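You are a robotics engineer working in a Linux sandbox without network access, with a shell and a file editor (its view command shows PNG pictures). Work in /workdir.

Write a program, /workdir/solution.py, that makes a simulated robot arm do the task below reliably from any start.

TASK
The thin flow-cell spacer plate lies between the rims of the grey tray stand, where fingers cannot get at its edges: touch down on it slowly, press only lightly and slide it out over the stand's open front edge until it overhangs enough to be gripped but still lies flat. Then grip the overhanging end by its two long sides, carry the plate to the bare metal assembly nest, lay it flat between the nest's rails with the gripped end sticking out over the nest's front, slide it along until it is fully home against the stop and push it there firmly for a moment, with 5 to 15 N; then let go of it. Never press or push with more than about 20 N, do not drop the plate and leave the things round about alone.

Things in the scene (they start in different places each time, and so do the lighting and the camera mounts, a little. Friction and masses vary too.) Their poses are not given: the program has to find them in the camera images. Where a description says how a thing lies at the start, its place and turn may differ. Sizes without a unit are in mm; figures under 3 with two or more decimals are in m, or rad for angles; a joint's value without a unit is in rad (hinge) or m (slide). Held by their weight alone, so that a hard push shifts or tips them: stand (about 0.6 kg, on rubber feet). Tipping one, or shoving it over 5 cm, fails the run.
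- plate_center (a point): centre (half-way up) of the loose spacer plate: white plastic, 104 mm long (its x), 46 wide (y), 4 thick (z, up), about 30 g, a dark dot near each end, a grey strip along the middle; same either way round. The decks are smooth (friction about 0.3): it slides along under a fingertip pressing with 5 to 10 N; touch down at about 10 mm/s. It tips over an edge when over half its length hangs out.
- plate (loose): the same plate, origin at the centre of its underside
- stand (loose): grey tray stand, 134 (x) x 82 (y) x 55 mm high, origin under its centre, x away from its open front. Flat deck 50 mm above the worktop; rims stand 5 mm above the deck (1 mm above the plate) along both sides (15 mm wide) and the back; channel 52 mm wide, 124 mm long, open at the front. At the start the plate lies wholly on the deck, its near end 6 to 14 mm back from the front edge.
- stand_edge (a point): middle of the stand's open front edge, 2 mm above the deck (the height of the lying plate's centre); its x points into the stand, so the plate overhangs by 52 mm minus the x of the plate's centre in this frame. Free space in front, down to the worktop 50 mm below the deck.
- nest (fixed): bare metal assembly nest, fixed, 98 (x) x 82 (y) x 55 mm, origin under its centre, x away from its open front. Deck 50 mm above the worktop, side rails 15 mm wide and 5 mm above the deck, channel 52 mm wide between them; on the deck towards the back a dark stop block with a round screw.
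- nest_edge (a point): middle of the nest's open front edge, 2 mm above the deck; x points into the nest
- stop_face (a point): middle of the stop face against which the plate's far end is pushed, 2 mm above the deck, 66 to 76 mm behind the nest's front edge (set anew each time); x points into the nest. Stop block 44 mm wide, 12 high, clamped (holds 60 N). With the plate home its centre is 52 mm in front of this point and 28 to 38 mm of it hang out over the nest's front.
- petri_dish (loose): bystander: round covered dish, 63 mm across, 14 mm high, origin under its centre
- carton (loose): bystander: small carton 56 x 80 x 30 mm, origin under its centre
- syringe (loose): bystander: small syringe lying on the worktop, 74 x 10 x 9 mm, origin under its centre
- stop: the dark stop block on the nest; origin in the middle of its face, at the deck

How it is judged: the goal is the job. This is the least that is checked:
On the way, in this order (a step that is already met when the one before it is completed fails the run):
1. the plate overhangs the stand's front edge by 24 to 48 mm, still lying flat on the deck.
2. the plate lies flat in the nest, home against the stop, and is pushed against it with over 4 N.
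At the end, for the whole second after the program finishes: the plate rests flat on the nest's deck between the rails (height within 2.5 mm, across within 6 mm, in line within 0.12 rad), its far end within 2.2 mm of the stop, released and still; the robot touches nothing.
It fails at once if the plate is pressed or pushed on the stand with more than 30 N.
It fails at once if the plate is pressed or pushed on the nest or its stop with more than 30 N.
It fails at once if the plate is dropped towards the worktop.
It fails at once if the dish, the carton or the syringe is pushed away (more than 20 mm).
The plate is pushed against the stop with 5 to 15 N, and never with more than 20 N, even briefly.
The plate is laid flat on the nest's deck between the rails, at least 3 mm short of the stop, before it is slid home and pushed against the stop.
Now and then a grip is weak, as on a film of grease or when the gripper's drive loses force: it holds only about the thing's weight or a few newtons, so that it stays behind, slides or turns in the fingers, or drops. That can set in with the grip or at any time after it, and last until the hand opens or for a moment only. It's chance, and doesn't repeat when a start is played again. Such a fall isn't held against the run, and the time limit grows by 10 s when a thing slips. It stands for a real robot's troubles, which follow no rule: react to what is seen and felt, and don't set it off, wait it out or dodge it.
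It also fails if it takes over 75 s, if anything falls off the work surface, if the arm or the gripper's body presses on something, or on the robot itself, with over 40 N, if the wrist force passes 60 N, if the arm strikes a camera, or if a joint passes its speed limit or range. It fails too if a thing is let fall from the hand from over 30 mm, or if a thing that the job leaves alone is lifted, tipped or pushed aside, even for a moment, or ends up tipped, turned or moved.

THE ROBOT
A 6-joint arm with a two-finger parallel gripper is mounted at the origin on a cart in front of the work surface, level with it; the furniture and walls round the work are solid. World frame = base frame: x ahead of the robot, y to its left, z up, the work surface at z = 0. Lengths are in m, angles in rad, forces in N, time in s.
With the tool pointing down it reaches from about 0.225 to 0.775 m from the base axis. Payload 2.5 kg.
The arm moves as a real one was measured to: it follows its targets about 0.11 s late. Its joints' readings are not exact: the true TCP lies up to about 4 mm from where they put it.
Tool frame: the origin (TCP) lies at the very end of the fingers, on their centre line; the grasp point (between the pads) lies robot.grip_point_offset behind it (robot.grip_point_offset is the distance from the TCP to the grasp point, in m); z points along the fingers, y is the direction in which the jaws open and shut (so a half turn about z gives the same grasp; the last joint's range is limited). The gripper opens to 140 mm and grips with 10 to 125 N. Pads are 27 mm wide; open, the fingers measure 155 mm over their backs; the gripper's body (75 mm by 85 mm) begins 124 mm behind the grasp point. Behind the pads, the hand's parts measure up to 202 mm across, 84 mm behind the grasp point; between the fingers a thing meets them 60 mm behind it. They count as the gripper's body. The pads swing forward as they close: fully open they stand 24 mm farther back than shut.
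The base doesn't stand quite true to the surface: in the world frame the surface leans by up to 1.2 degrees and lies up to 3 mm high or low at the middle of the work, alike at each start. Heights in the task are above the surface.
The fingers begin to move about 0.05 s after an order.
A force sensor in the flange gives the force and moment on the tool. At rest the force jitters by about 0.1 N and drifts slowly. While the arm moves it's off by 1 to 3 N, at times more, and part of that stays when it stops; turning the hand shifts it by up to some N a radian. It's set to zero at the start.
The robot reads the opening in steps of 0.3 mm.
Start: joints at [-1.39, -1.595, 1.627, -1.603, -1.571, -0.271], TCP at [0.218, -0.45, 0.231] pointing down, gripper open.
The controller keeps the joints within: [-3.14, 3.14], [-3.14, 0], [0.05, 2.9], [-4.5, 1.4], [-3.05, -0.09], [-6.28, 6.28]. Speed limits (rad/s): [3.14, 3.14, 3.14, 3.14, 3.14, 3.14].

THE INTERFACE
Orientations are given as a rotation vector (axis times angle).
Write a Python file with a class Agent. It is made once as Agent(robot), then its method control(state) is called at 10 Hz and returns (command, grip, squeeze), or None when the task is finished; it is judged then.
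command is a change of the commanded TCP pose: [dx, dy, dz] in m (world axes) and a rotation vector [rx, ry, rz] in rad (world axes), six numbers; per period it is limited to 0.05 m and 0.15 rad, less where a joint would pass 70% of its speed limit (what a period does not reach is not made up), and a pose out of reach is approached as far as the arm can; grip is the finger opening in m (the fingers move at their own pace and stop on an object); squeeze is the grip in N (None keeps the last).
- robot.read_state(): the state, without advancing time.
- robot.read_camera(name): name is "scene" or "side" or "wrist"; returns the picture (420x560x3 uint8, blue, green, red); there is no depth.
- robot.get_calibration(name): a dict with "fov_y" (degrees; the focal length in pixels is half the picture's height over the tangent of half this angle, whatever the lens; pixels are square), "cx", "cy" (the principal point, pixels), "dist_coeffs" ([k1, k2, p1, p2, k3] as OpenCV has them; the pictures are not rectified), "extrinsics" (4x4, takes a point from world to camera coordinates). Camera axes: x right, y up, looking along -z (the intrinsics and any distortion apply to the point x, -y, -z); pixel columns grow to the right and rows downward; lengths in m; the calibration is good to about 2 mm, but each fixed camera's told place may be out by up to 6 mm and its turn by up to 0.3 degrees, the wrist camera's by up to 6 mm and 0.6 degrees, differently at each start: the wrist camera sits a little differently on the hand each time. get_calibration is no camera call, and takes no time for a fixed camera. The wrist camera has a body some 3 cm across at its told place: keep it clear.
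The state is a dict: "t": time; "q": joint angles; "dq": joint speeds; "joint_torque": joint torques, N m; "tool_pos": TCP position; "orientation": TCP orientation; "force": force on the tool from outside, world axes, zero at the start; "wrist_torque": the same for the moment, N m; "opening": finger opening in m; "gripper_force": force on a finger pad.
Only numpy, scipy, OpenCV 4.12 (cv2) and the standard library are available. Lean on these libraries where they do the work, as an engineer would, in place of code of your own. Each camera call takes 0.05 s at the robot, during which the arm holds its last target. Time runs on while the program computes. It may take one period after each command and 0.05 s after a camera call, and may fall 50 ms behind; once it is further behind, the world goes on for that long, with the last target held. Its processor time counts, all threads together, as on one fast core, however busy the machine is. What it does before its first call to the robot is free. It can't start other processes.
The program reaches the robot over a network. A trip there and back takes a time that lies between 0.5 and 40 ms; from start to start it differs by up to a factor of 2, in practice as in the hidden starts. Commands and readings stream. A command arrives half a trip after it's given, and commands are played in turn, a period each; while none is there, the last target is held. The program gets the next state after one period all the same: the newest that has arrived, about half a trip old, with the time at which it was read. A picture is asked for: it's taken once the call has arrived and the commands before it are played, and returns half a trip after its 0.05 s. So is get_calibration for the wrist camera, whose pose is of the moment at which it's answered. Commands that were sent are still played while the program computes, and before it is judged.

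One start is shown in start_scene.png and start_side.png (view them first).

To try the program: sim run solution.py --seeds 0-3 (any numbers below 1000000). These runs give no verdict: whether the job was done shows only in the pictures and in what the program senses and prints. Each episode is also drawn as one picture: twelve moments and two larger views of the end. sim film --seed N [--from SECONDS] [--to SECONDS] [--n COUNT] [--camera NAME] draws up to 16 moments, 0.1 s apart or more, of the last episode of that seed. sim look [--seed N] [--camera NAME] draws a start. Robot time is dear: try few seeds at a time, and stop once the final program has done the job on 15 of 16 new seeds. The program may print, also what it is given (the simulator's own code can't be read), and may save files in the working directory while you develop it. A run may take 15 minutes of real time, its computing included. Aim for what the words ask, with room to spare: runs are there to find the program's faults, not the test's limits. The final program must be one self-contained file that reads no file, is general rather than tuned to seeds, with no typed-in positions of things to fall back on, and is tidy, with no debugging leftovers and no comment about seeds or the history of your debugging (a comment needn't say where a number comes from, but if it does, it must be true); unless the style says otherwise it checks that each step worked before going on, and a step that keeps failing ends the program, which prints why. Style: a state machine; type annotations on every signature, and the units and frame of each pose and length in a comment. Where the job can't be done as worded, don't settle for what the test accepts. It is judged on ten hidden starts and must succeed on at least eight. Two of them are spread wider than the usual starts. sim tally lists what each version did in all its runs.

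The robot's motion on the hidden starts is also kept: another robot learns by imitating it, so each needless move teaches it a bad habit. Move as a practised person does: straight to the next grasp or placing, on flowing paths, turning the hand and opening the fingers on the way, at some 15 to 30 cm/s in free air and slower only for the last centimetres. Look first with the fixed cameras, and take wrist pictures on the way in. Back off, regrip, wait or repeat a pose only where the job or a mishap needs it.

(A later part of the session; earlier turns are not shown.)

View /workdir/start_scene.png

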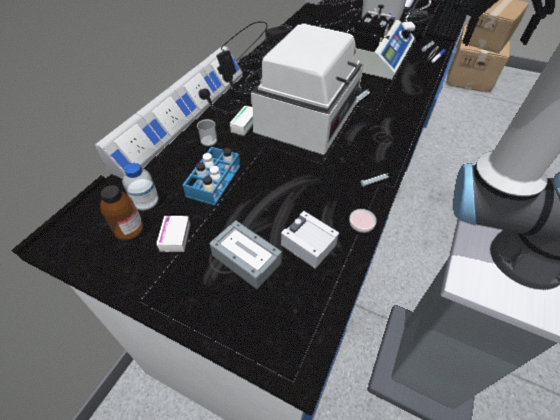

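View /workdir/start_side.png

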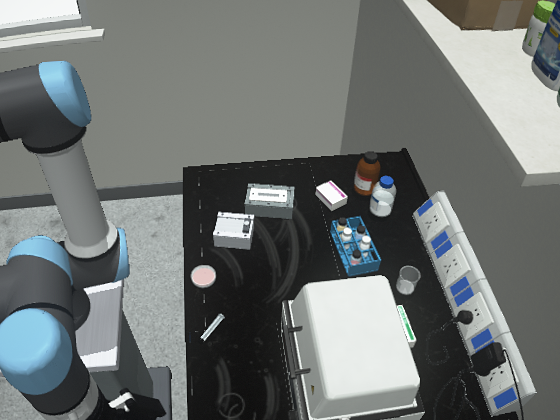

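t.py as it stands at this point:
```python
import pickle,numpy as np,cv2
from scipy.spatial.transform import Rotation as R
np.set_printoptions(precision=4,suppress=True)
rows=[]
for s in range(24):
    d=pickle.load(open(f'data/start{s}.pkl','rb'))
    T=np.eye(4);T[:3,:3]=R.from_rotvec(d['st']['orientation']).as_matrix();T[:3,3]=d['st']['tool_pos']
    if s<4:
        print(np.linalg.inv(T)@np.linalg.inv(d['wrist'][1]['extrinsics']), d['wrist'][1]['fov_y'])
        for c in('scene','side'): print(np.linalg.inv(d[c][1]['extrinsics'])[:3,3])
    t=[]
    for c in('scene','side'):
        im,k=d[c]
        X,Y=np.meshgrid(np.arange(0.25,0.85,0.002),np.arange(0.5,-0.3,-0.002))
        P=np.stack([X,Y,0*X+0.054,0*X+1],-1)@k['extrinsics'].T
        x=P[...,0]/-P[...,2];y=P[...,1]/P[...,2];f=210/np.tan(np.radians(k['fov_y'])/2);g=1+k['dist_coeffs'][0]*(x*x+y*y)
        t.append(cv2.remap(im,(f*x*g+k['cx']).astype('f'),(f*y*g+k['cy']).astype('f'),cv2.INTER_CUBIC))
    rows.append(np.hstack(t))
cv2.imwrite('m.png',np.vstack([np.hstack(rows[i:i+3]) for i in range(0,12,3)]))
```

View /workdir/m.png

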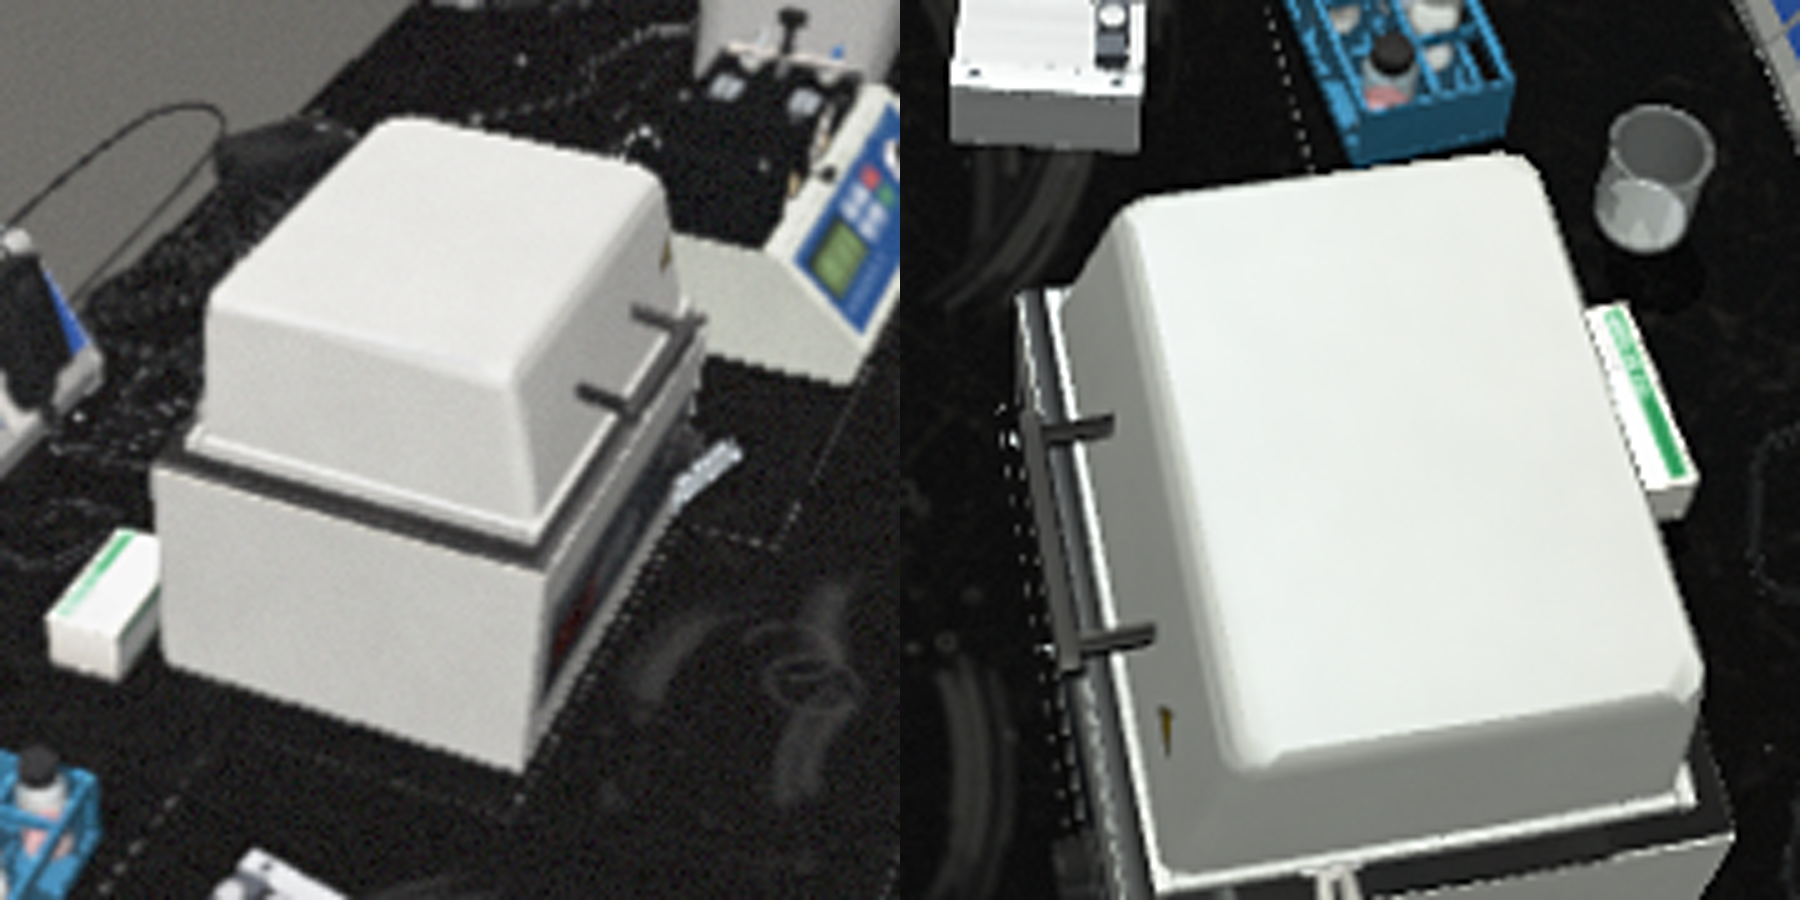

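```bash
cd /workdir; cat > t.py <<'E'
import pickle,numpy as np,cv2
np.set_printoptions(precision=3,suppress=True)
d=pickle.load(open('data/start2.pkl','rb'))
def ray(k,u,v):
    f=210/np.tan(np.radians(k['fov_y'])/2)
    K=np.array([[f,0,k['cx']],[0,f,k['cy']],[0,0,1]])
    x,y=cv2.undistortPoints(np.array([[[u,v]]],float),K,k['dist_coeffs'])[0,0]
    T=np.linalg.inv(k['extrinsics']);r=T[:3,:3]@[x,-y,-1]
    return T[:3,3],r/np.linalg.norm(r)
for n,a,b in[('top near',(510,375),(1125,210)),('top near back',(215,295),(1525,160)),('top far front',(655,175),(1245,765)),('handle',(628,412),(1030,415)),('handle2',(697,320),(1070,670)),('body',(545,570),(1018,295))]:
    rs=[ray(d['scene'][1],220+a[0]/5-.4,a[1]/5-.4),ray(d['side'][1],260+(b[0]-900)/5-.4,240+b[1]/5-.4)]
    A=sum(np.eye(3)-np.outer(r,r) for o,r in rs);B=sum((np.eye(3)-np.outer(r,r))@o for o,r in rs)
    print(n,np.linalg.solve(A,B))
E
python3 t.py
cat > coarse.py <<'E'
import numpy as np,cv2
def top_view(im,k,px=0.0025):
    X,Y=np.meshgrid(np.arange(0.25,0.85,px),np.arange(-0.3,0.6,px))
    P=np.stack([X,Y,0*X+0.054,0*X+1],-1)@k['extrinsics'].T
    x=P[...,0]/-P[...,2];y=P[...,1]/P[...,2];f=210/np.tan(np.radians(k['fov_y'])/2);g=1+k['dist_coeffs'][0]*(x*x+y*y)
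    return cv2.remap(cv2.cvtColor(im,cv2.COLOR_BGR2GRAY),(f*x*g+k['cx']).astype('f'),(f*y*g+k['cy']).astype('f'),cv2.INTER_LINEAR).astype('f')
STAND=[(-67,67,-41,41,160),(-57,47,-23,23,245),(-35,25,-6,6,165)]
NEST=[(-49,49,-41,41,230),(22,40,-22,22,70),(26,36,-5,5,220)]
def templ(rects,yaw,px=2.5):
    n=72;s=4
    im=np.full((n*s,n*s),40,np.uint8)
    c,sn=np.cos(yaw),np.sin(yaw)
    def poly(x0,x1,y0,y1):
        p=np.array([[x0,y0],[x1,y0],[x1,y1],[x0,y1]])@np.array([[c,sn],[-sn,c]])
        return np.round(p/px*s+n*s/2-.5).astype(np.int32)
    for r in rects: cv2.fillConvexPoly(im,poly(*r[:4]),r[4])
    m=np.zeros_like(im);r=rects[0];cv2.fillConvexPoly(m,poly(r[0]-8,r[1]+8,r[2]-8,r[3]+8),255)
    return cv2.resize(im,(n,n),interpolation=cv2.INTER_AREA).astype('f'),(cv2.resize(m,(n,n),interpolation=cv2.INTER_AREA)>127).astype('f')
def find(views,rects):
    out=[]
    for yaw in np.arange(-1.2,1.21,0.15):
        t,m=templ(rects,yaw)
        sc=[np.nan_to_num(cv2.matchTemplate(v,t,cv2.TM_CCOEFF_NORMED,mask=m),posinf=0,neginf=0) for v in views]
        sc=np.mean(sc,0)
        _,mx,_,l=cv2.minMaxLoc(sc)
        out.append((mx,0.25+(l[0]+35.5)*.0025,-.3+(l[1]+35.5)*.0025,yaw))
    return np.array(max(out))
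if __name__=='__main__':
    import pickle,time
    np.set_printoptions(precision=3,suppress=True)
    for s in range(24):
        d=pickle.load(open(f'data/start{s}.pkl','rb'))
        v=[top_view(*d[c]) for c in('scene','side')]
        t=time.process_time()
        print(s,find(v[:1],STAND),find(v,STAND),find(v[:1],NEST),find(v,NEST),time.process_time()-t)
E
python3 coarse.py
```

```text
top near [ 0.574 -0.138  0.231]
top near back [ 0.739 -0.141  0.235]
top far front [ 0.577 -0.373  0.229]
handle [ 0.528 -0.2    0.188]
handle2 [ 0.526 -0.31   0.186]
body [ 0.536 -0.114  0.143]
0 [ 0.9    0.551  0.189 -0.3  ] [ 0.854  0.551  0.191 -0.3  ] [0.795 0.589 0.036 0.15 ] [0.735 0.589 0.039 0.15 ] 0.99046436
1 [ 0.817  0.571 -0.034  0.15 ] [ 0.712  0.571 -0.034  0.3  ] [ 0.86   0.466  0.336 -0.   ] [ 0.792  0.466  0.334 -0.   ] 0.9740259640000002
2 [ 0.887  0.489  0.381 -0.15 ] [ 0.851  0.491  0.381 -0.15 ] [ 0.765  0.579  0.106 -0.3  ] [ 0.658  0.586  0.104 -0.15 ] 0.9365535399999998
3 [ 0.897  0.526 -0.046 -0.   ] [ 0.865  0.526 -0.044 -0.   ] [ 0.876  0.506  0.334 -0.15 ] [ 0.807  0.509  0.334 -0.15 ] 0.976207246
4 [ 0.876  0.541  0.399 -0.15 ] [ 0.86   0.539  0.399 -0.15 ] [ 0.814  0.621  0.044 -0.15 ] [ 0.808  0.621  0.044 -0.15 ] 0.9609904789999995
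5 [ 0.893  0.544 -0.024 -0.15 ] [ 0.721  0.539 -0.016 -0.15 ] [ 0.796  0.531  0.271 -0.3  ] [ 0.705  0.526  0.276 -0.15 ] 0.9432546640000004
6 [ 0.893  0.539  0.264 -0.   ] [ 0.837  0.539  0.266 -0.   ] [ 0.773  0.594  0.074 -0.15 ] [ 0.702  0.594  0.079 -0.15 ] 0.9194430140000005
7 [ 0.938  0.559  0.024 -0.15 ] [ 0.864  0.561  0.026 -0.15 ] [0.911 0.501 0.371 0.15 ] [0.87  0.501 0.371 0.15 ] 0.9399352620000005
8 [0.954 0.484 0.286 0.15 ] [0.895 0.481 0.284 0.15 ] [ 0.807  0.566  0.039 -0.   ] [ 0.783  0.564  0.039 -0.   ] 0.9149883120000002
9 [0.939 0.551 0.111 0.15 ] [0.909 0.549 0.114 0.15 ] [0.87  0.501 0.394 0.15 ] [0.783 0.499 0.396 0.15 ] 0.9119669679999998
10 [ 0.928  0.516  0.216 -0.15 ] [ 0.802  0.514  0.221 -0.15 ] [ 0.795  0.599 -0.019  0.15 ] [ 0.55   0.596 -0.006  0.15 ] 0.8947396970000003
11 [ 0.858  0.546  0.239 -0.3  ] [ 0.788  0.549  0.244 -0.3  ] [ 0.703  0.594  0.011 -0.15 ] [ 0.563  0.599  0.021 -0.15 ] 0.9550092960000001
12 [ 0.907  0.606  0.106 -0.15 ] [ 0.82   0.604  0.111 -0.15 ] [ 0.874  0.474  0.389 -0.15 ] [ 0.777  0.471  0.389 -0.15 ] 0.9422352629999988
13 [ 0.901  0.564  0.136 -0.15 ] [ 0.86   0.564  0.141 -0.15 ] [ 0.833  0.629  0.309 -0.3  ] [ 0.782  0.629  0.311 -0.3  ] 0.931668737999999
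14 [ 0.938  0.639 -0.009  0.15 ] [ 0.762  0.636 -0.009  0.15 ] [0.857 0.511 0.366 0.15 ] [0.739 0.509 0.364 0.15 ] 0.9264890050000005
15 [ 0.866  0.524  0.359 -0.3  ] [ 0.866  0.524  0.359 -0.3  ] [ 0.789  0.511  0.006 -0.15 ] [ 0.758  0.514  0.006 -0.15 ] 0.9355409800000007
16 [ 0.874  0.496  0.151 -0.15 ] [ 0.79   0.499  0.146 -0.   ] [0.881 0.609 0.331 0.15 ] [0.775 0.609 0.329 0.15 ] 0.925031456000001
17 [ 0.859  0.559  0.391 -0.   ] [ 0.713  0.554  0.386 -0.15 ] [ 0.809  0.501  0.091 -0.   ] [ 0.692  0.496  0.089 -0.   ] 0.9699699819999985
18 [ 0.92   0.569  0.156 -0.15 ] [ 0.832  0.569  0.161 -0.15 ] [ 0.874  0.494  0.286 -0.   ] [ 0.738  0.494  0.289 -0.   ] 0.9203992029999988
19 [ 0.885  0.574 -0.019 -0.15 ] [ 0.761  0.576 -0.019 -0.15 ] [ 0.875  0.556  0.411 -0.   ] [ 0.768  0.559  0.411 -0.   ] 0.9381155399999983
20 [ 0.911  0.596  0.071 -0.   ] [ 0.859  0.599  0.074 -0.   ] [0.747 0.626 0.206 0.3  ] [0.69  0.629 0.206 0.3  ] 0.9274984370000006
21 [ 0.86   0.591  0.311 -0.15 ] [ 0.823  0.584  0.311 -0.15 ] [ 0.827  0.511  0.004 -0.15 ] [ 0.745  0.506  0.006 -0.15 ] 0.9690978219999984
22 [ 0.899  0.586  0.071 -0.   ] [ 0.866  0.589  0.071 -0.   ] [0.895 0.571 0.314 0.15 ] [0.817 0.574 0.316 0.15 ] 0.9243426360000022
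23 [ 0.876  0.499  0.304 -0.15 ] [ 0.899  0.499  0.306 -0.15 ] [ 0.735  0.566  0.124 -0.15 ] [ 0.768  0.566  0.126 -0.15 ] 0.918077813
```

```bash
cd /workdir; cat coarse.py | sed '/^if __name__/,$d' > probe1.py; cat >> probe1.py <<'E'
import pickle
from scipy.spatial.transform import Rotation as R
def down(y): return R.from_euler('z',y)*R.from_euler('x',np.pi)
class Agent:
    def __init__(s,r):
        s.r=r;s.g=None;s.log=[];s.pics=[];s.grip=0.14
    def control(s,st):
        s.st=st
        if s.g is None:
            s.p=st['tool_pos'].copy();s.R=R.from_rotvec(st['orientation']);s.g=s.run()
        s.log.append((st,s.p.copy()))
        try: p,Rr=next(s.g)
        except StopIteration:
            pickle.dump((s.log,s.pics),open('/workdir/data/p1.pkl','wb'));return None
        c=np.r_[p-s.p,(Rr*s.R.inv()).as_rotvec()];s.p=np.array(p);s.R=Rr
        return c,s.grip,30
    def pic(s,n):
        a=s.r.read_state();im=s.r.read_camera('wrist');b=s.r.read_state();k=s.r.get_calibration('wrist');c=s.r.read_state()
        print(n,a['t'],b['t'],c['t'])
        s.pics.append((n,im,k,a,b,c))
    def mv(s,p,yaw,T,pics=()):
        p0=s.p.copy();R0=s.R;d=(down(yaw)*R0.inv()).as_rotvec();n=int(T*10)
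        for i in range(1,n+1):
            u=i/n;u=u*u*(3-2*u)
            if i in pics: s.pic('mov')
            yield p0+(np.array(p)-p0)*u,R.from_rotvec(d*u)*R0
    def hold(s,n):
        for i in range(n): yield s.p,s.R
    def run(s):
        v=[top_view(s.r.read_camera('scene'),s.r.get_calibration('scene'))]
        _,x,y,a=find(v,STAND);_,xn,yn,an=find(v,NEST)
        s.pic('start');s.grip=0
        yield from s.mv([.38,-.1,.23],a,1.8,(6,12))
        s.pic('via')
        yield from s.mv([xn-.08*np.cos(an),yn-.08*np.sin(an),.12],an,1.8);yield from s.hold(3);s.pic('nest hi')
        yield from s.mv([xn-.08*np.cos(an),yn-.08*np.sin(an),.07],an,.7);yield from s.hold(3);s.pic('nest lo')
        yield from s.mv([xn-.08*np.cos(an),yn-.08*np.sin(an),.16],an,.7)
        yield from s.mv([x,y,.16],a,1.2);yield from s.hold(3);s.pic('stand hi')
        yield from s.mv([x,y,.07],a,1.2,(5,8));yield from s.hold(3);s.pic('stand lo')
        f0=s.st['force'][2]
        while s.st['force'][2]-f0<1.5 and s.p[2]>.04: yield s.p-[0,0,.0007],s.R
        yield from s.hold(5);s.pic('touch')
        if s.st['force'][2]-f0<15:
            e=np.array([np.cos(a),np.sin(a),0])
            for i in range(22):
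                yield s.p-.002*e+[0,0,np.clip((s.st['force'][2]-f0-7)*.00003,-.0003,.0003)],s.R
            yield from s.hold(3);s.pic('slid')
        yield from s.mv(s.p+[0,0,.02],a,.4)
        s.grip=.06
        yield from s.mv([x-.095*np.cos(a),y-.095*np.sin(a),.08],a,.8);yield from s.hold(3);s.pic('pregrip')
E
time sim run probe1.py --seeds 2; cat > t.py <<'E'
import pickle,numpy as np,cv2
np.set_printoptions(precision=4,suppress=True,linewidth=200)
log,pics=pickle.load(open('data/p1.pkl','rb'))
for st,p in log: print(round(st['t'],3),p,st['tool_pos'],st['force'].round(2),round(st['opening'],4),round(st['gripper_force'],1))
ims=[p[1] for p in pics];ims+=[0*ims[0]]*(-len(ims)%3)
cv2.imwrite('m.png',np.vstack([np.hstack(ims[i:i+3]) for i in range(0,len(ims),3)]))
E
python3 t.py
```

View /workdir/m.png

```text
seed 2: ran (18.25 s, 0.32 s of it while the program computed)
  peaks (forces smoothed over 0.04 s; joint_speed as a share of its limit): {'wrist_N': 16.03, 'joint_speed': 0.23}
  printed:
    start 0.375 0.4333 0.4333
    mov 0.9333 0.9917 1.0
    mov 1.6 1.6667 1.675
    via 2.375 2.4417 2.4417
    nest hi 4.5417 4.6 4.6083
    nest lo 5.6083 5.675 5.6833
    stand hi 7.8833 7.9417 7.95
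    mov 8.35 8.4083 8.4167
    mov 8.7167 8.7833 8.7833
    stand lo 9.5833 9.6417 9.65
    touch 12.75 12.8083 12.8167
    slid 15.3167 15.3833 15.3833
    pregrip 16.8833 16.9417 16.95
seed 2 drawn, picture: /workdir/pics/film_26_2.png
1 run
0.0 [ 0.2183 -0.4498  0.2312] [ 0.2183 -0.4498  0.2312] [0. 0. 0.] 0.14 0.0
0.533 [ 0.2197 -0.4467  0.2312] [ 0.2185 -0.4494  0.2312] [ 0.08 -0.79  0.01] 0.1322 0.0
0.633 [ 0.2238 -0.4378  0.2312] [ 0.22  -0.446  0.231] [ 0.13  0.04 -0.63] 0.1071 0.0
0.733 [ 0.2303 -0.4239  0.2311] [ 0.2239 -0.4377  0.2311] [-0.4  -2.06 -0.41] 0.0824 0.0
0.833 [ 0.2387 -0.4057  0.231 ] [ 0.2301 -0.4244  0.231 ] [-0.73 -2.1   0.4 ] 0.0573 0.0
0.933 [ 0.2488 -0.3839  0.231 ] [ 0.2384 -0.4067  0.231 ] [-0.95 -1.91 -0.33] 0.0322 0.0
1.1 [ 0.2602 -0.3591  0.2309] [ 0.2501 -0.3815  0.2311] [-0.9  -2.64  0.24] 0.0 0.0
1.2 [ 0.2726 -0.3323  0.2308] [ 0.2599 -0.3606  0.2309] [-1.41 -0.68 -0.31] 0.0 0.0
1.3 [ 0.2857 -0.304   0.2307] [ 0.2721 -0.3346  0.2309] [-0.02 -2.03 -0.43] 0.0 0.0
1.4 [ 0.2992 -0.2749  0.2306] [ 0.2851 -0.3066  0.2308] [ 1.08 -1.39 -1.76] 0.0 0.0
1.5 [ 0.3126 -0.2459  0.2305] [ 0.2985 -0.2778  0.2307] [ 0.95 -0.95 -1.23] 0.0 0.0
1.6 [ 0.3257 -0.2176  0.2304] [ 0.3119 -0.2489  0.2306] [ 0.44  1.55 -0.49] 0.0 0.0
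1.775 [ 0.3381 -0.1907  0.2303] [ 0.3272 -0.215   0.2305] [-1.   -2.12 -0.21] 0.0 0.0
1.875 [ 0.3495 -0.166   0.2302] [ 0.3375 -0.1931  0.2303] [ 0.02 -0.92  1.  ] 0.0 0.0
1.975 [ 0.3596 -0.1441  0.2302] [ 0.3486 -0.169   0.2303] [-0.62  1.31 -1.46] 0.0 0.0
2.075 [ 0.368  -0.1259  0.2301] [ 0.3586 -0.1471  0.2302] [ 0.67  0.93 -1.27] 0.0 0.0
2.175 [ 0.3745 -0.112   0.23  ] [ 0.3671 -0.1286  0.2301] [ 0.54  1.81 -0.  ] 0.0 0.0
2.275 [ 0.3786 -0.1031  0.23  ] [ 0.3735 -0.1143  0.2301] [ 0.77  1.19 -0.16] 0.0 0.0
2.375 [ 0.38 -0.1   0.23] [ 0.3777 -0.1051  0.2301] [-0.11  1.42 -0.22] 0.0 0.0
2.542 [ 0.3811 -0.098   0.229 ] [ 0.3801 -0.0999  0.2299] [-0.08  0.74 -0.8 ] 0.0 0.0
2.642 [ 0.3842 -0.0921  0.2262] [ 0.3814 -0.0975  0.2288] [-0.03 -0.29 -0.21] 0.0 0.0
2.742 [ 0.3891 -0.083   0.2219] [ 0.3843 -0.0921  0.2262] [ 0.62  0.87 -0.21] 0.0 0.0
2.842 [ 0.3954 -0.071   0.2161] [ 0.389  -0.0834  0.222 ] [-0.53  0.04 -1.12] 0.0 0.0
2.942 [ 0.4031 -0.0566  0.2093] [ 0.3953 -0.0718  0.2165] [-0.6   0.46 -0.43] 0.0 0.0
3.042 [ 0.4117 -0.0404  0.2015] [ 0.4028 -0.0578  0.2098] [ 0.15 -0.45  0.8 ] 0.0 0.0
3.142 [ 0.4211 -0.0227  0.193 ] [ 0.4113 -0.0419  0.2022] [ 0.08 -0.27  0.26] 0.0 0.0
3.242 [ 0.431  -0.0041  0.1841] [ 0.4206 -0.0245  0.1938] [ 0.35 -0.73 -0.29] 0.0 0.0
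3.342 [0.4412 0.0149 0.175 ] [ 0.4304 -0.0061  0.185 ] [ 1.56 -0.02  1.19] 0.0 0.0
3.442 [0.4513 0.034  0.1659] [0.4405 0.0129 0.176 ] [-0.71  0.89  0.81] 0.0 0.0
3.542 [0.4612 0.0526 0.157 ] [0.4506 0.0318 0.1669] [1.47 1.31 0.3 ] 0.0 0.0
3.642 [0.4706 0.0703 0.1485] [0.4604 0.0504 0.158 ] [-0.43 -0.34  1.1 ] 0.0 0.0
3.742 [0.4793 0.0865 0.1407] [0.4697 0.0681 0.1496] [-0.12  0.14  0.19] 0.0 0.0
3.842 [0.4869 0.1009 0.1339] [0.4784 0.0844 0.1417] [-0.53  1.21  1.19] 0.0 0.0
3.942 [0.4933 0.1129 0.1281] [0.486  0.0989 0.1348] [1.3  1.71 0.18] 0.0 0.0
4.042 [0.4981 0.122  0.1238] [0.4924 0.1111 0.129 ] [ 1.95  0.09 -0.47] 0.0 0.0
4.142 [0.5012 0.1278 0.121 ] [0.4973 0.1205 0.1245] [-0.55  0.51  0.09] 0.0 0.0
4.242 [0.5023 0.1299 0.12  ] [0.5005 0.1266 0.1215] [ 0.16  1.06 -0.  ] 0.0 0.0
4.342 [0.5023 0.1299 0.12  ] [0.5019 0.1292 0.1203] [ 1.33  0.91 -0.  ] 0.0 0.0
4.442 [0.5023 0.1299 0.12  ] [0.5022 0.1298 0.12  ] [1.21 0.85 0.26] 0.0 0.0
4.542 [0.5023 0.1299 0.12  ] [0.5023 0.1299 0.12  ] [1.24 0.35 0.55] 0.0 0.0
4.708 [0.5023 0.1299 0.1172] [0.5024 0.1299 0.1196] [1.13 0.53 1.39] 0.0 0.0
4.808 [0.5023 0.1299 0.1101] [0.5024 0.1299 0.1168] [1.31 1.57 0.22] 0.0 0.0
4.908 [0.5023 0.1299 0.1003] [0.5025 0.1299 0.1103] [0.15 0.36 0.2 ] 0.0 0.0
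5.008 [0.5023 0.1299 0.0897] [0.5025 0.1299 0.101 ] [ 0.32  0.54 -0.9 ] 0.0 0.0
5.108 [0.5023 0.1299 0.0799] [0.5024 0.1299 0.0908] [ 0.61 -0.35 -0.75] 0.0 0.0
5.208 [0.5023 0.1299 0.0728] [0.5023 0.1299 0.0812] [-0.43  0.07 -0.36] 0.0 0.0
5.308 [0.5023 0.1299 0.07  ] [0.5022 0.1299 0.0742] [-0.09  1.45 -1.12] 0.0 0.0
5.408 [0.5023 0.1299 0.07  ] [0.5022 0.1299 0.0708] [-0.59  1.48  0.34] 0.0 0.0
5.508 [0.5023 0.1299 0.07  ] [0.5023 0.1299 0.0701] [-0.73  0.86  0.67] 0.0 0.0
5.608 [0.5023 0.1299 0.07  ] [0.5023 0.1299 0.07  ] [-0.29  0.78  0.49] 0.0 0.0
5.783 [0.5023 0.1299 0.075 ] [0.5022 0.1299 0.0707] [-0.45  1.25  0.59] 0.0 0.0
5.883 [0.5023 0.1299 0.0878] [0.5021 0.1299 0.0757] [ 0.4  -0.25 -1.2 ] 0.0 0.0
5.983 [0.5023 0.1299 0.1054] [0.5022 0.1299 0.0874] [ 0.2   0.59 -1.31] 0.0 0.0
6.083 [0.5023 0.1299 0.1246] [0.5024 0.1299 0.104 ] [-0.71  0.93 -0.6 ] 0.0 0.0
6.183 [0.5023 0.1299 0.1422] [0.5025 0.1299 0.1225] [-0.21  1.83 -0.4 ] 0.0 0.0
6.283 [0.5023 0.1299 0.155 ] [0.5026 0.1299 0.1398] [ 0.   -0.01 -0.25] 0.0 0.0
6.383 [0.5023 0.1299 0.16  ] [0.5027 0.1299 0.1526] [-0.29  0.98  0.12] 0.0 0.0
6.483 [0.5021 0.1348 0.16  ] [0.5026 0.1307 0.1586] [-0.37  0.36  0.4 ] 0.0 0.0
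6.583 [0.5013 0.1485 0.16  ] [0.5022 0.1359 0.1599] [ 0.62 -0.97 -0.67] 0.0 0.0
6.683 [0.5002 0.1692 0.16  ] [0.5015 0.1485 0.1599] [ 0.11 -0.47 -1.62] 0.0 0.0
6.783 [0.4988 0.1951 0.16  ] [0.5005 0.1682 0.16  ] [ 1.04 -0.37 -0.78] 0.0 0.0
6.883 [0.4972 0.2244 0.16  ] [0.4993 0.1932 0.1601] [ 1.47 -0.3   1.22] 0.0 0.0
6.983 [0.4955 0.2556 0.16  ] [0.4978 0.2219 0.1601] [ 1.   -0.62  0.98] 0.0 0.0
7.083 [0.4939 0.2867 0.16  ] [0.4962 0.2525 0.1601] [-0.16  0.83  0.51] 0.0 0.0
7.183 [0.4923 0.3161 0.16  ] [0.4945 0.2833 0.1601] [-0.03  0.51  0.56] 0.0 0.0
7.283 [0.4909 0.342  0.16  ] [0.4929 0.3125 0.1601] [-0.36  0.12  1.55] 0.0 0.0
7.383 [0.4898 0.3626 0.16  ] [0.4913 0.3385 0.1601] [-0.4   1.34 -0.35] 0.0 0.0
7.483 [0.489  0.3763 0.16  ] [0.4901 0.3593 0.16  ] [-0.15  1.32 -0.45] 0.0 0.0
7.583 [0.4888 0.3813 0.16  ] [0.4892 0.3734 0.1599] [0.54 1.54 0.77] 0.0 0.0
7.683 [0.4888 0.3813 0.16  ] [0.4888 0.3797 0.1599] [ 0.03  0.38 -0.41] 0.0 0.0
7.783 [0.4888 0.3813 0.16  ] [0.4887 0.3811 0.1599] [-0.34  0.58 -0.62] 0.0 0.0
7.883 [0.4888 0.3813 0.16  ] [0.4887 0.3812 0.16  ] [-0.08  0.31 -0.72] 0.0 0.0
8.05 [0.4888 0.3813 0.1582] [0.4888 0.3813 0.1598] [ 0.17  0.76 -0.11] 0.0 0.0
8.15 [0.4888 0.3813 0.1533] [0.4888 0.3813 0.1579] [0.24 0.41 0.65] 0.0 0.0
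8.25 [0.4888 0.3813 0.1459] [0.4889 0.3813 0.1534] [-0.34  1.32  0.61] 0.0 0.0
8.35 [0.4888 0.3813 0.1367] [0.4889 0.3813 0.1463] [0.08 1.18 0.77] 0.0 0.0
8.517 [0.4888 0.3813 0.1261] [0.4888 0.3813 0.1356] [0.23 0.23 1.24] 0.0 0.0
8.617 [0.4888 0.3813 0.115 ] [0.4889 0.3813 0.1269] [-0.46 -0.03 -0.35] 0.0 0.0
8.717 [0.4888 0.3813 0.1039] [0.4888 0.3813 0.116 ] [ 0.32  0.54 -0.93] 0.0 0.0
8.883 [0.4888 0.3813 0.0933] [0.4888 0.3813 0.1029] [0.27 1.02 1.02] 0.0 0.0
8.983 [0.4888 0.3813 0.0841] [0.4889 0.3813 0.0943] [-0.06  0.7   0.61] 0.0 0.0
9.083 [0.4888 0.3813 0.0767] [0.4887 0.3812 0.0852] [ 0.24  0.99 -0.39] 0.0 0.0
9.183 [0.4888 0.3813 0.0718] [0.4887 0.3812 0.0777] [ 0.39  0.44 -0.87] 0.0 0.0
9.283 [0.4888 0.3813 0.07  ] [0.4887 0.3812 0.0728] [ 0.48  0.18 -0.52] 0.0 0.0
9.383 [0.4888 0.3813 0.07  ] [0.4887 0.3812 0.0705] [-0.56  0.84  0.38] 0.0 0.0
9.483 [0.4888 0.3813 0.07  ] [0.4887 0.3812 0.07  ] [-0.5   0.97  0.49] 0.0 0.0
9.583 [0.4888 0.3813 0.07  ] [0.4887 0.3812 0.07  ] [-0.05  0.71  0.49] 0.0 0.0
9.75 [0.4888 0.3813 0.0693] [0.4888 0.3813 0.0699] [-0.27  0.62  0.94] 0.0 0.0
9.85 [0.4888 0.3813 0.0686] [0.4888 0.3813 0.0694] [-0.38  0.68  0.39] 0.0 0.0
9.95 [0.4888 0.3813 0.0679] [0.4887 0.3812 0.0687] [-0.39  0.88 -0.17] 0.0 0.0
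10.05 [0.4888 0.3813 0.0672] [0.4888 0.3812 0.068 ] [-0.12  0.53  0.53] 0.0 0.0
10.15 [0.4888 0.3813 0.0665] [0.4888 0.3812 0.0673] [-0.08  0.48 -0.32] 0.0 0.0
10.25 [0.4888 0.3813 0.0658] [0.4887 0.3812 0.0666] [-0.05  0.06 -0.36] 0.0 0.0
10.35 [0.4888 0.3813 0.0651] [0.4888 0.3812 0.0659] [-0.2   0.65 -0.37] 0.0 0.0
10.45 [0.4888 0.3813 0.0644] [0.4887 0.3812 0.0652] [ 0.02  0.63 -0.25] 0.0 0.0
10.55 [0.4888 0.3813 0.0637] [0.4887 0.3812 0.0645] [-0.05  0.74 -0.26] 0.0 0.0
10.65 [0.4888 0.3813 0.063 ] [0.4887 0.3812 0.0638] [ 0.28  0.64 -0.2 ] 0.0 0.0
10.75 [0.4888 0.3813 0.0623] [0.4887 0.3812 0.0631] [ 0.51  0.87 -0.42] 0.0 0.0
10.85 [0.4888 0.3813 0.0616] [0.4887 0.3812 0.0624] [0.2  0.21 0.02] 0.0 0.0
10.95 [0.4888 0.3813 0.0609] [0.4887 0.3812 0.0617] [0.36 0.18 0.01] 0.0 0.0
11.05 [0.4888 0.3813 0.0602] [0.4887 0.3813 0.061 ] [0.41 0.36 0.04] 0.0 0.0
11.15 [0.4888 0.3813 0.0595] [0.4887 0.3813 0.0603] [ 0.32  0.56 -0.34] 0.0 0.0
11.25 [0.4888 0.3813 0.0588] [0.4887 0.3813 0.0596] [-0.2   0.81  0.03] 0.0 0.0
11.35 [0.4888 0.3813 0.0581] [0.4887 0.3812 0.0589] [0.17 0.41 0.48] 0.0 0.0
11.45 [0.4888 0.3813 0.0574] [0.4887 0.3813 0.0582] [-0.2   0.21  0.37] 0.0 0.0
11.55 [0.4888 0.3813 0.0567] [0.4887 0.3812 0.0575] [-0.03  0.53  0.56] 0.0 0.0
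11.65 [0.4888 0.3813 0.056 ] [0.4887 0.3812 0.0568] [-0.2   0.3   0.34] 0.0 0.0
11.75 [0.4888 0.3813 0.0553] [0.4887 0.3813 0.0561] [0.48 0.55 0.43] 0.0 0.0
11.85 [0.4888 0.3813 0.0546] [0.4887 0.3813 0.0554] [0.64 0.47 0.73] 0.0 0.0
11.95 [0.4888 0.3813 0.0539] [0.4887 0.3813 0.0547] [0.44 0.5  1.18] 0.0 0.0
12.05 [0.4888 0.3813 0.0532] [0.4887 0.3812 0.054 ] [0.79 0.38 0.6 ] 0.0 0.0
12.15 [0.4888 0.3813 0.0525] [0.4888 0.3812 0.0533] [0.58 1.06 0.42] 0.0 0.0
12.25 [0.4888 0.3813 0.0518] [0.4889 0.3813 0.053 ] [-2.6  -0.87 10.84] 0.0 5.3
12.35 [0.4888 0.3813 0.0518] [0.4891 0.3814 0.053 ] [-3.71 -1.87 15.34] 0.0 7.6
12.45 [0.4888 0.3813 0.0518] [0.4891 0.3815 0.053 ] [-4.01 -1.78 15.25] 0.0 7.6
12.55 [0.4888 0.3813 0.0518] [0.4891 0.3815 0.053 ] [-4.15 -2.04 15.22] 0.0 7.6
12.65 [0.4888 0.3813 0.0518] [0.4891 0.3815 0.053 ] [-4.17 -1.81 15.28] 0.0 7.6
12.75 [0.4888 0.3813 0.0518] [0.4891 0.3815 0.053 ] [-4.01 -1.7  15.27] 0.0 7.6
12.917 [0.4868 0.3815 0.052 ] [0.489  0.3815 0.053 ] [ 0.07 -1.42 11.68] 0.0 5.7
13.017 [0.4848 0.3818 0.0522] [0.4879 0.3817 0.053 ] [3.03 0.12 7.73] 0.0 3.9
13.117 [0.4828 0.3821 0.0522] [0.4859 0.382  0.053 ] [2.84 0.33 7.06] 0.0 3.6
13.217 [0.4808 0.3824 0.0522] [0.4839 0.3823 0.053 ] [2.35 0.12 6.75] 0.0 3.5
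13.317 [0.4789 0.3827 0.0521] [0.4819 0.3826 0.053 ] [2.84 0.82 7.26] 0.0 3.6
13.417 [0.4769 0.383  0.0521] [0.4799 0.3829 0.053 ] [ 2.24 -0.25  7.21] 0.0 3.6
13.517 [0.4749 0.3833 0.0521] [0.478  0.3832 0.053 ] [2.23 0.31 7.37] 0.0 3.6
13.617 [0.4729 0.3836 0.0521] [0.476  0.3835 0.053 ] [2.99 0.37 7.38] 0.0 3.6
13.717 [0.471  0.3839 0.0521] [0.474  0.3838 0.053 ] [3.07 0.23 6.89] 0.0 3.6
13.817 [0.469  0.3842 0.0521] [0.472  0.3841 0.053 ] [3.38 0.14 7.04] 0.0 3.6
13.917 [0.467  0.3845 0.0521] [0.4701 0.3844 0.053 ] [3.6  0.58 6.97] 0.0 3.7
14.017 [0.465  0.3848 0.0521] [0.4681 0.3847 0.053 ] [ 2.49 -0.14  6.67] 0.0 3.7
14.117 [0.463  0.3851 0.052 ] [0.4661 0.385  0.053 ] [3.09 0.77 6.9 ] 0.0 3.7
14.217 [0.4611 0.3854 0.052 ] [0.4641 0.3853 0.0529] [3.08 0.82 7.11] 0.0 3.8
14.317 [0.4591 0.3857 0.052 ] [0.4622 0.3856 0.0529] [3.29 1.52 7.67] 0.0 3.8
14.417 [0.4571 0.386  0.052 ] [0.4602 0.3859 0.0529] [3.47 0.73 7.53] 0.0 3.8
14.517 [0.4551 0.3863 0.052 ] [0.4582 0.3862 0.0529] [2.99 0.54 7.05] 0.0 3.8
14.617 [0.4532 0.3866 0.052 ] [0.4562 0.3865 0.0529] [2.87 1.27 7.93] 0.0 3.8
14.717 [0.4512 0.3869 0.052 ] [0.4543 0.3868 0.0529] [3.63 0.64 7.07] 0.0 3.8
14.817 [0.4492 0.3872 0.052 ] [0.4523 0.3871 0.0529] [2.32 0.36 7.03] 0.0 3.7
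14.917 [0.4472 0.3875 0.052 ] [0.4503 0.3874 0.0529] [2.21 0.46 7.31] 0.0 3.8
15.017 [0.4452 0.3878 0.052 ] [0.4483 0.3877 0.0529] [2.22 0.49 7.52] 0.0 3.8
15.117 [0.4452 0.3878 0.052 ] [0.4466 0.388  0.0529] [1.55 1.07 7.55] 0.0 3.7
15.217 [0.4452 0.3878 0.052 ] [0.4462 0.388  0.0529] [2.08 0.69 7.51] 0.0 3.7
15.317 [0.4452 0.3878 0.052 ] [0.4462 0.388  0.0529] [2.09 0.87 7.56] 0.0 3.8
15.483 [0.4452 0.3878 0.0551] [0.4458 0.3879 0.0531] [-0.27  1.21  1.24] -0.0 0.2
15.583 [0.4452 0.3878 0.062 ] [0.4451 0.3877 0.0554] [-0.5   1.36 -0.56] -0.0 0.0
15.683 [0.4452 0.3878 0.0689] [0.4452 0.3878 0.0614] [0.73 1.08 0.01] -0.0 0.0
15.783 [0.4452 0.3878 0.072 ] [0.4453 0.3879 0.0677] [-0.22  1.46  0.64] -0.0 0.0
15.883 [0.4431 0.3882 0.0723] [0.445  0.3879 0.0712] [0.49 1.67 0.32] 0.0078 0.0
15.983 [0.4374 0.389  0.0732] [0.4427 0.3882 0.0723] [0.85 0.87 0.22] 0.0329 0.0
16.083 [0.4293 0.3902 0.0745] [0.4374 0.389  0.0732] [0.3  1.26 0.3 ] 0.0576 0.0
16.183 [0.42   0.3916 0.076 ] [0.4298 0.3902 0.0744] [ 0.78  0.98 -0.14] 0.06 0.0
16.283 [0.4108 0.393  0.0775] [0.4209 0.3915 0.0759] [ 1.15  0.57 -0.39] 0.06 0.0
16.383 [0.4027 0.3943 0.0787] [0.4118 0.3929 0.0773] [-0.17  0.27  0.28] 0.06 0.0
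16.483 [0.397  0.3951 0.0797] [0.4039 0.3941 0.0786] [0.35 0.16 0.41] 0.06 0.0
16.583 [0.3948 0.3954 0.08  ] [0.3982 0.395  0.0795] [-0.42  1.19  0.16] 0.06 0.0
16.683 [0.3948 0.3954 0.08  ] [0.3955 0.3954 0.08  ] [-0.44  0.73 -0.68] 0.06 0.0
16.783 [0.3948 0.3954 0.08  ] [0.3949 0.3955 0.08  ] [ 0.01  0.18 -0.46] 0.06 0.0
16.883 [0.3948 0.3954 0.08  ] [0.3948 0.3955 0.08  ] [ 0.1   0.25 -0.24] 0.06 0.0

real	0m20.259s
user	0m0.029s
sys	0m0.007s
```

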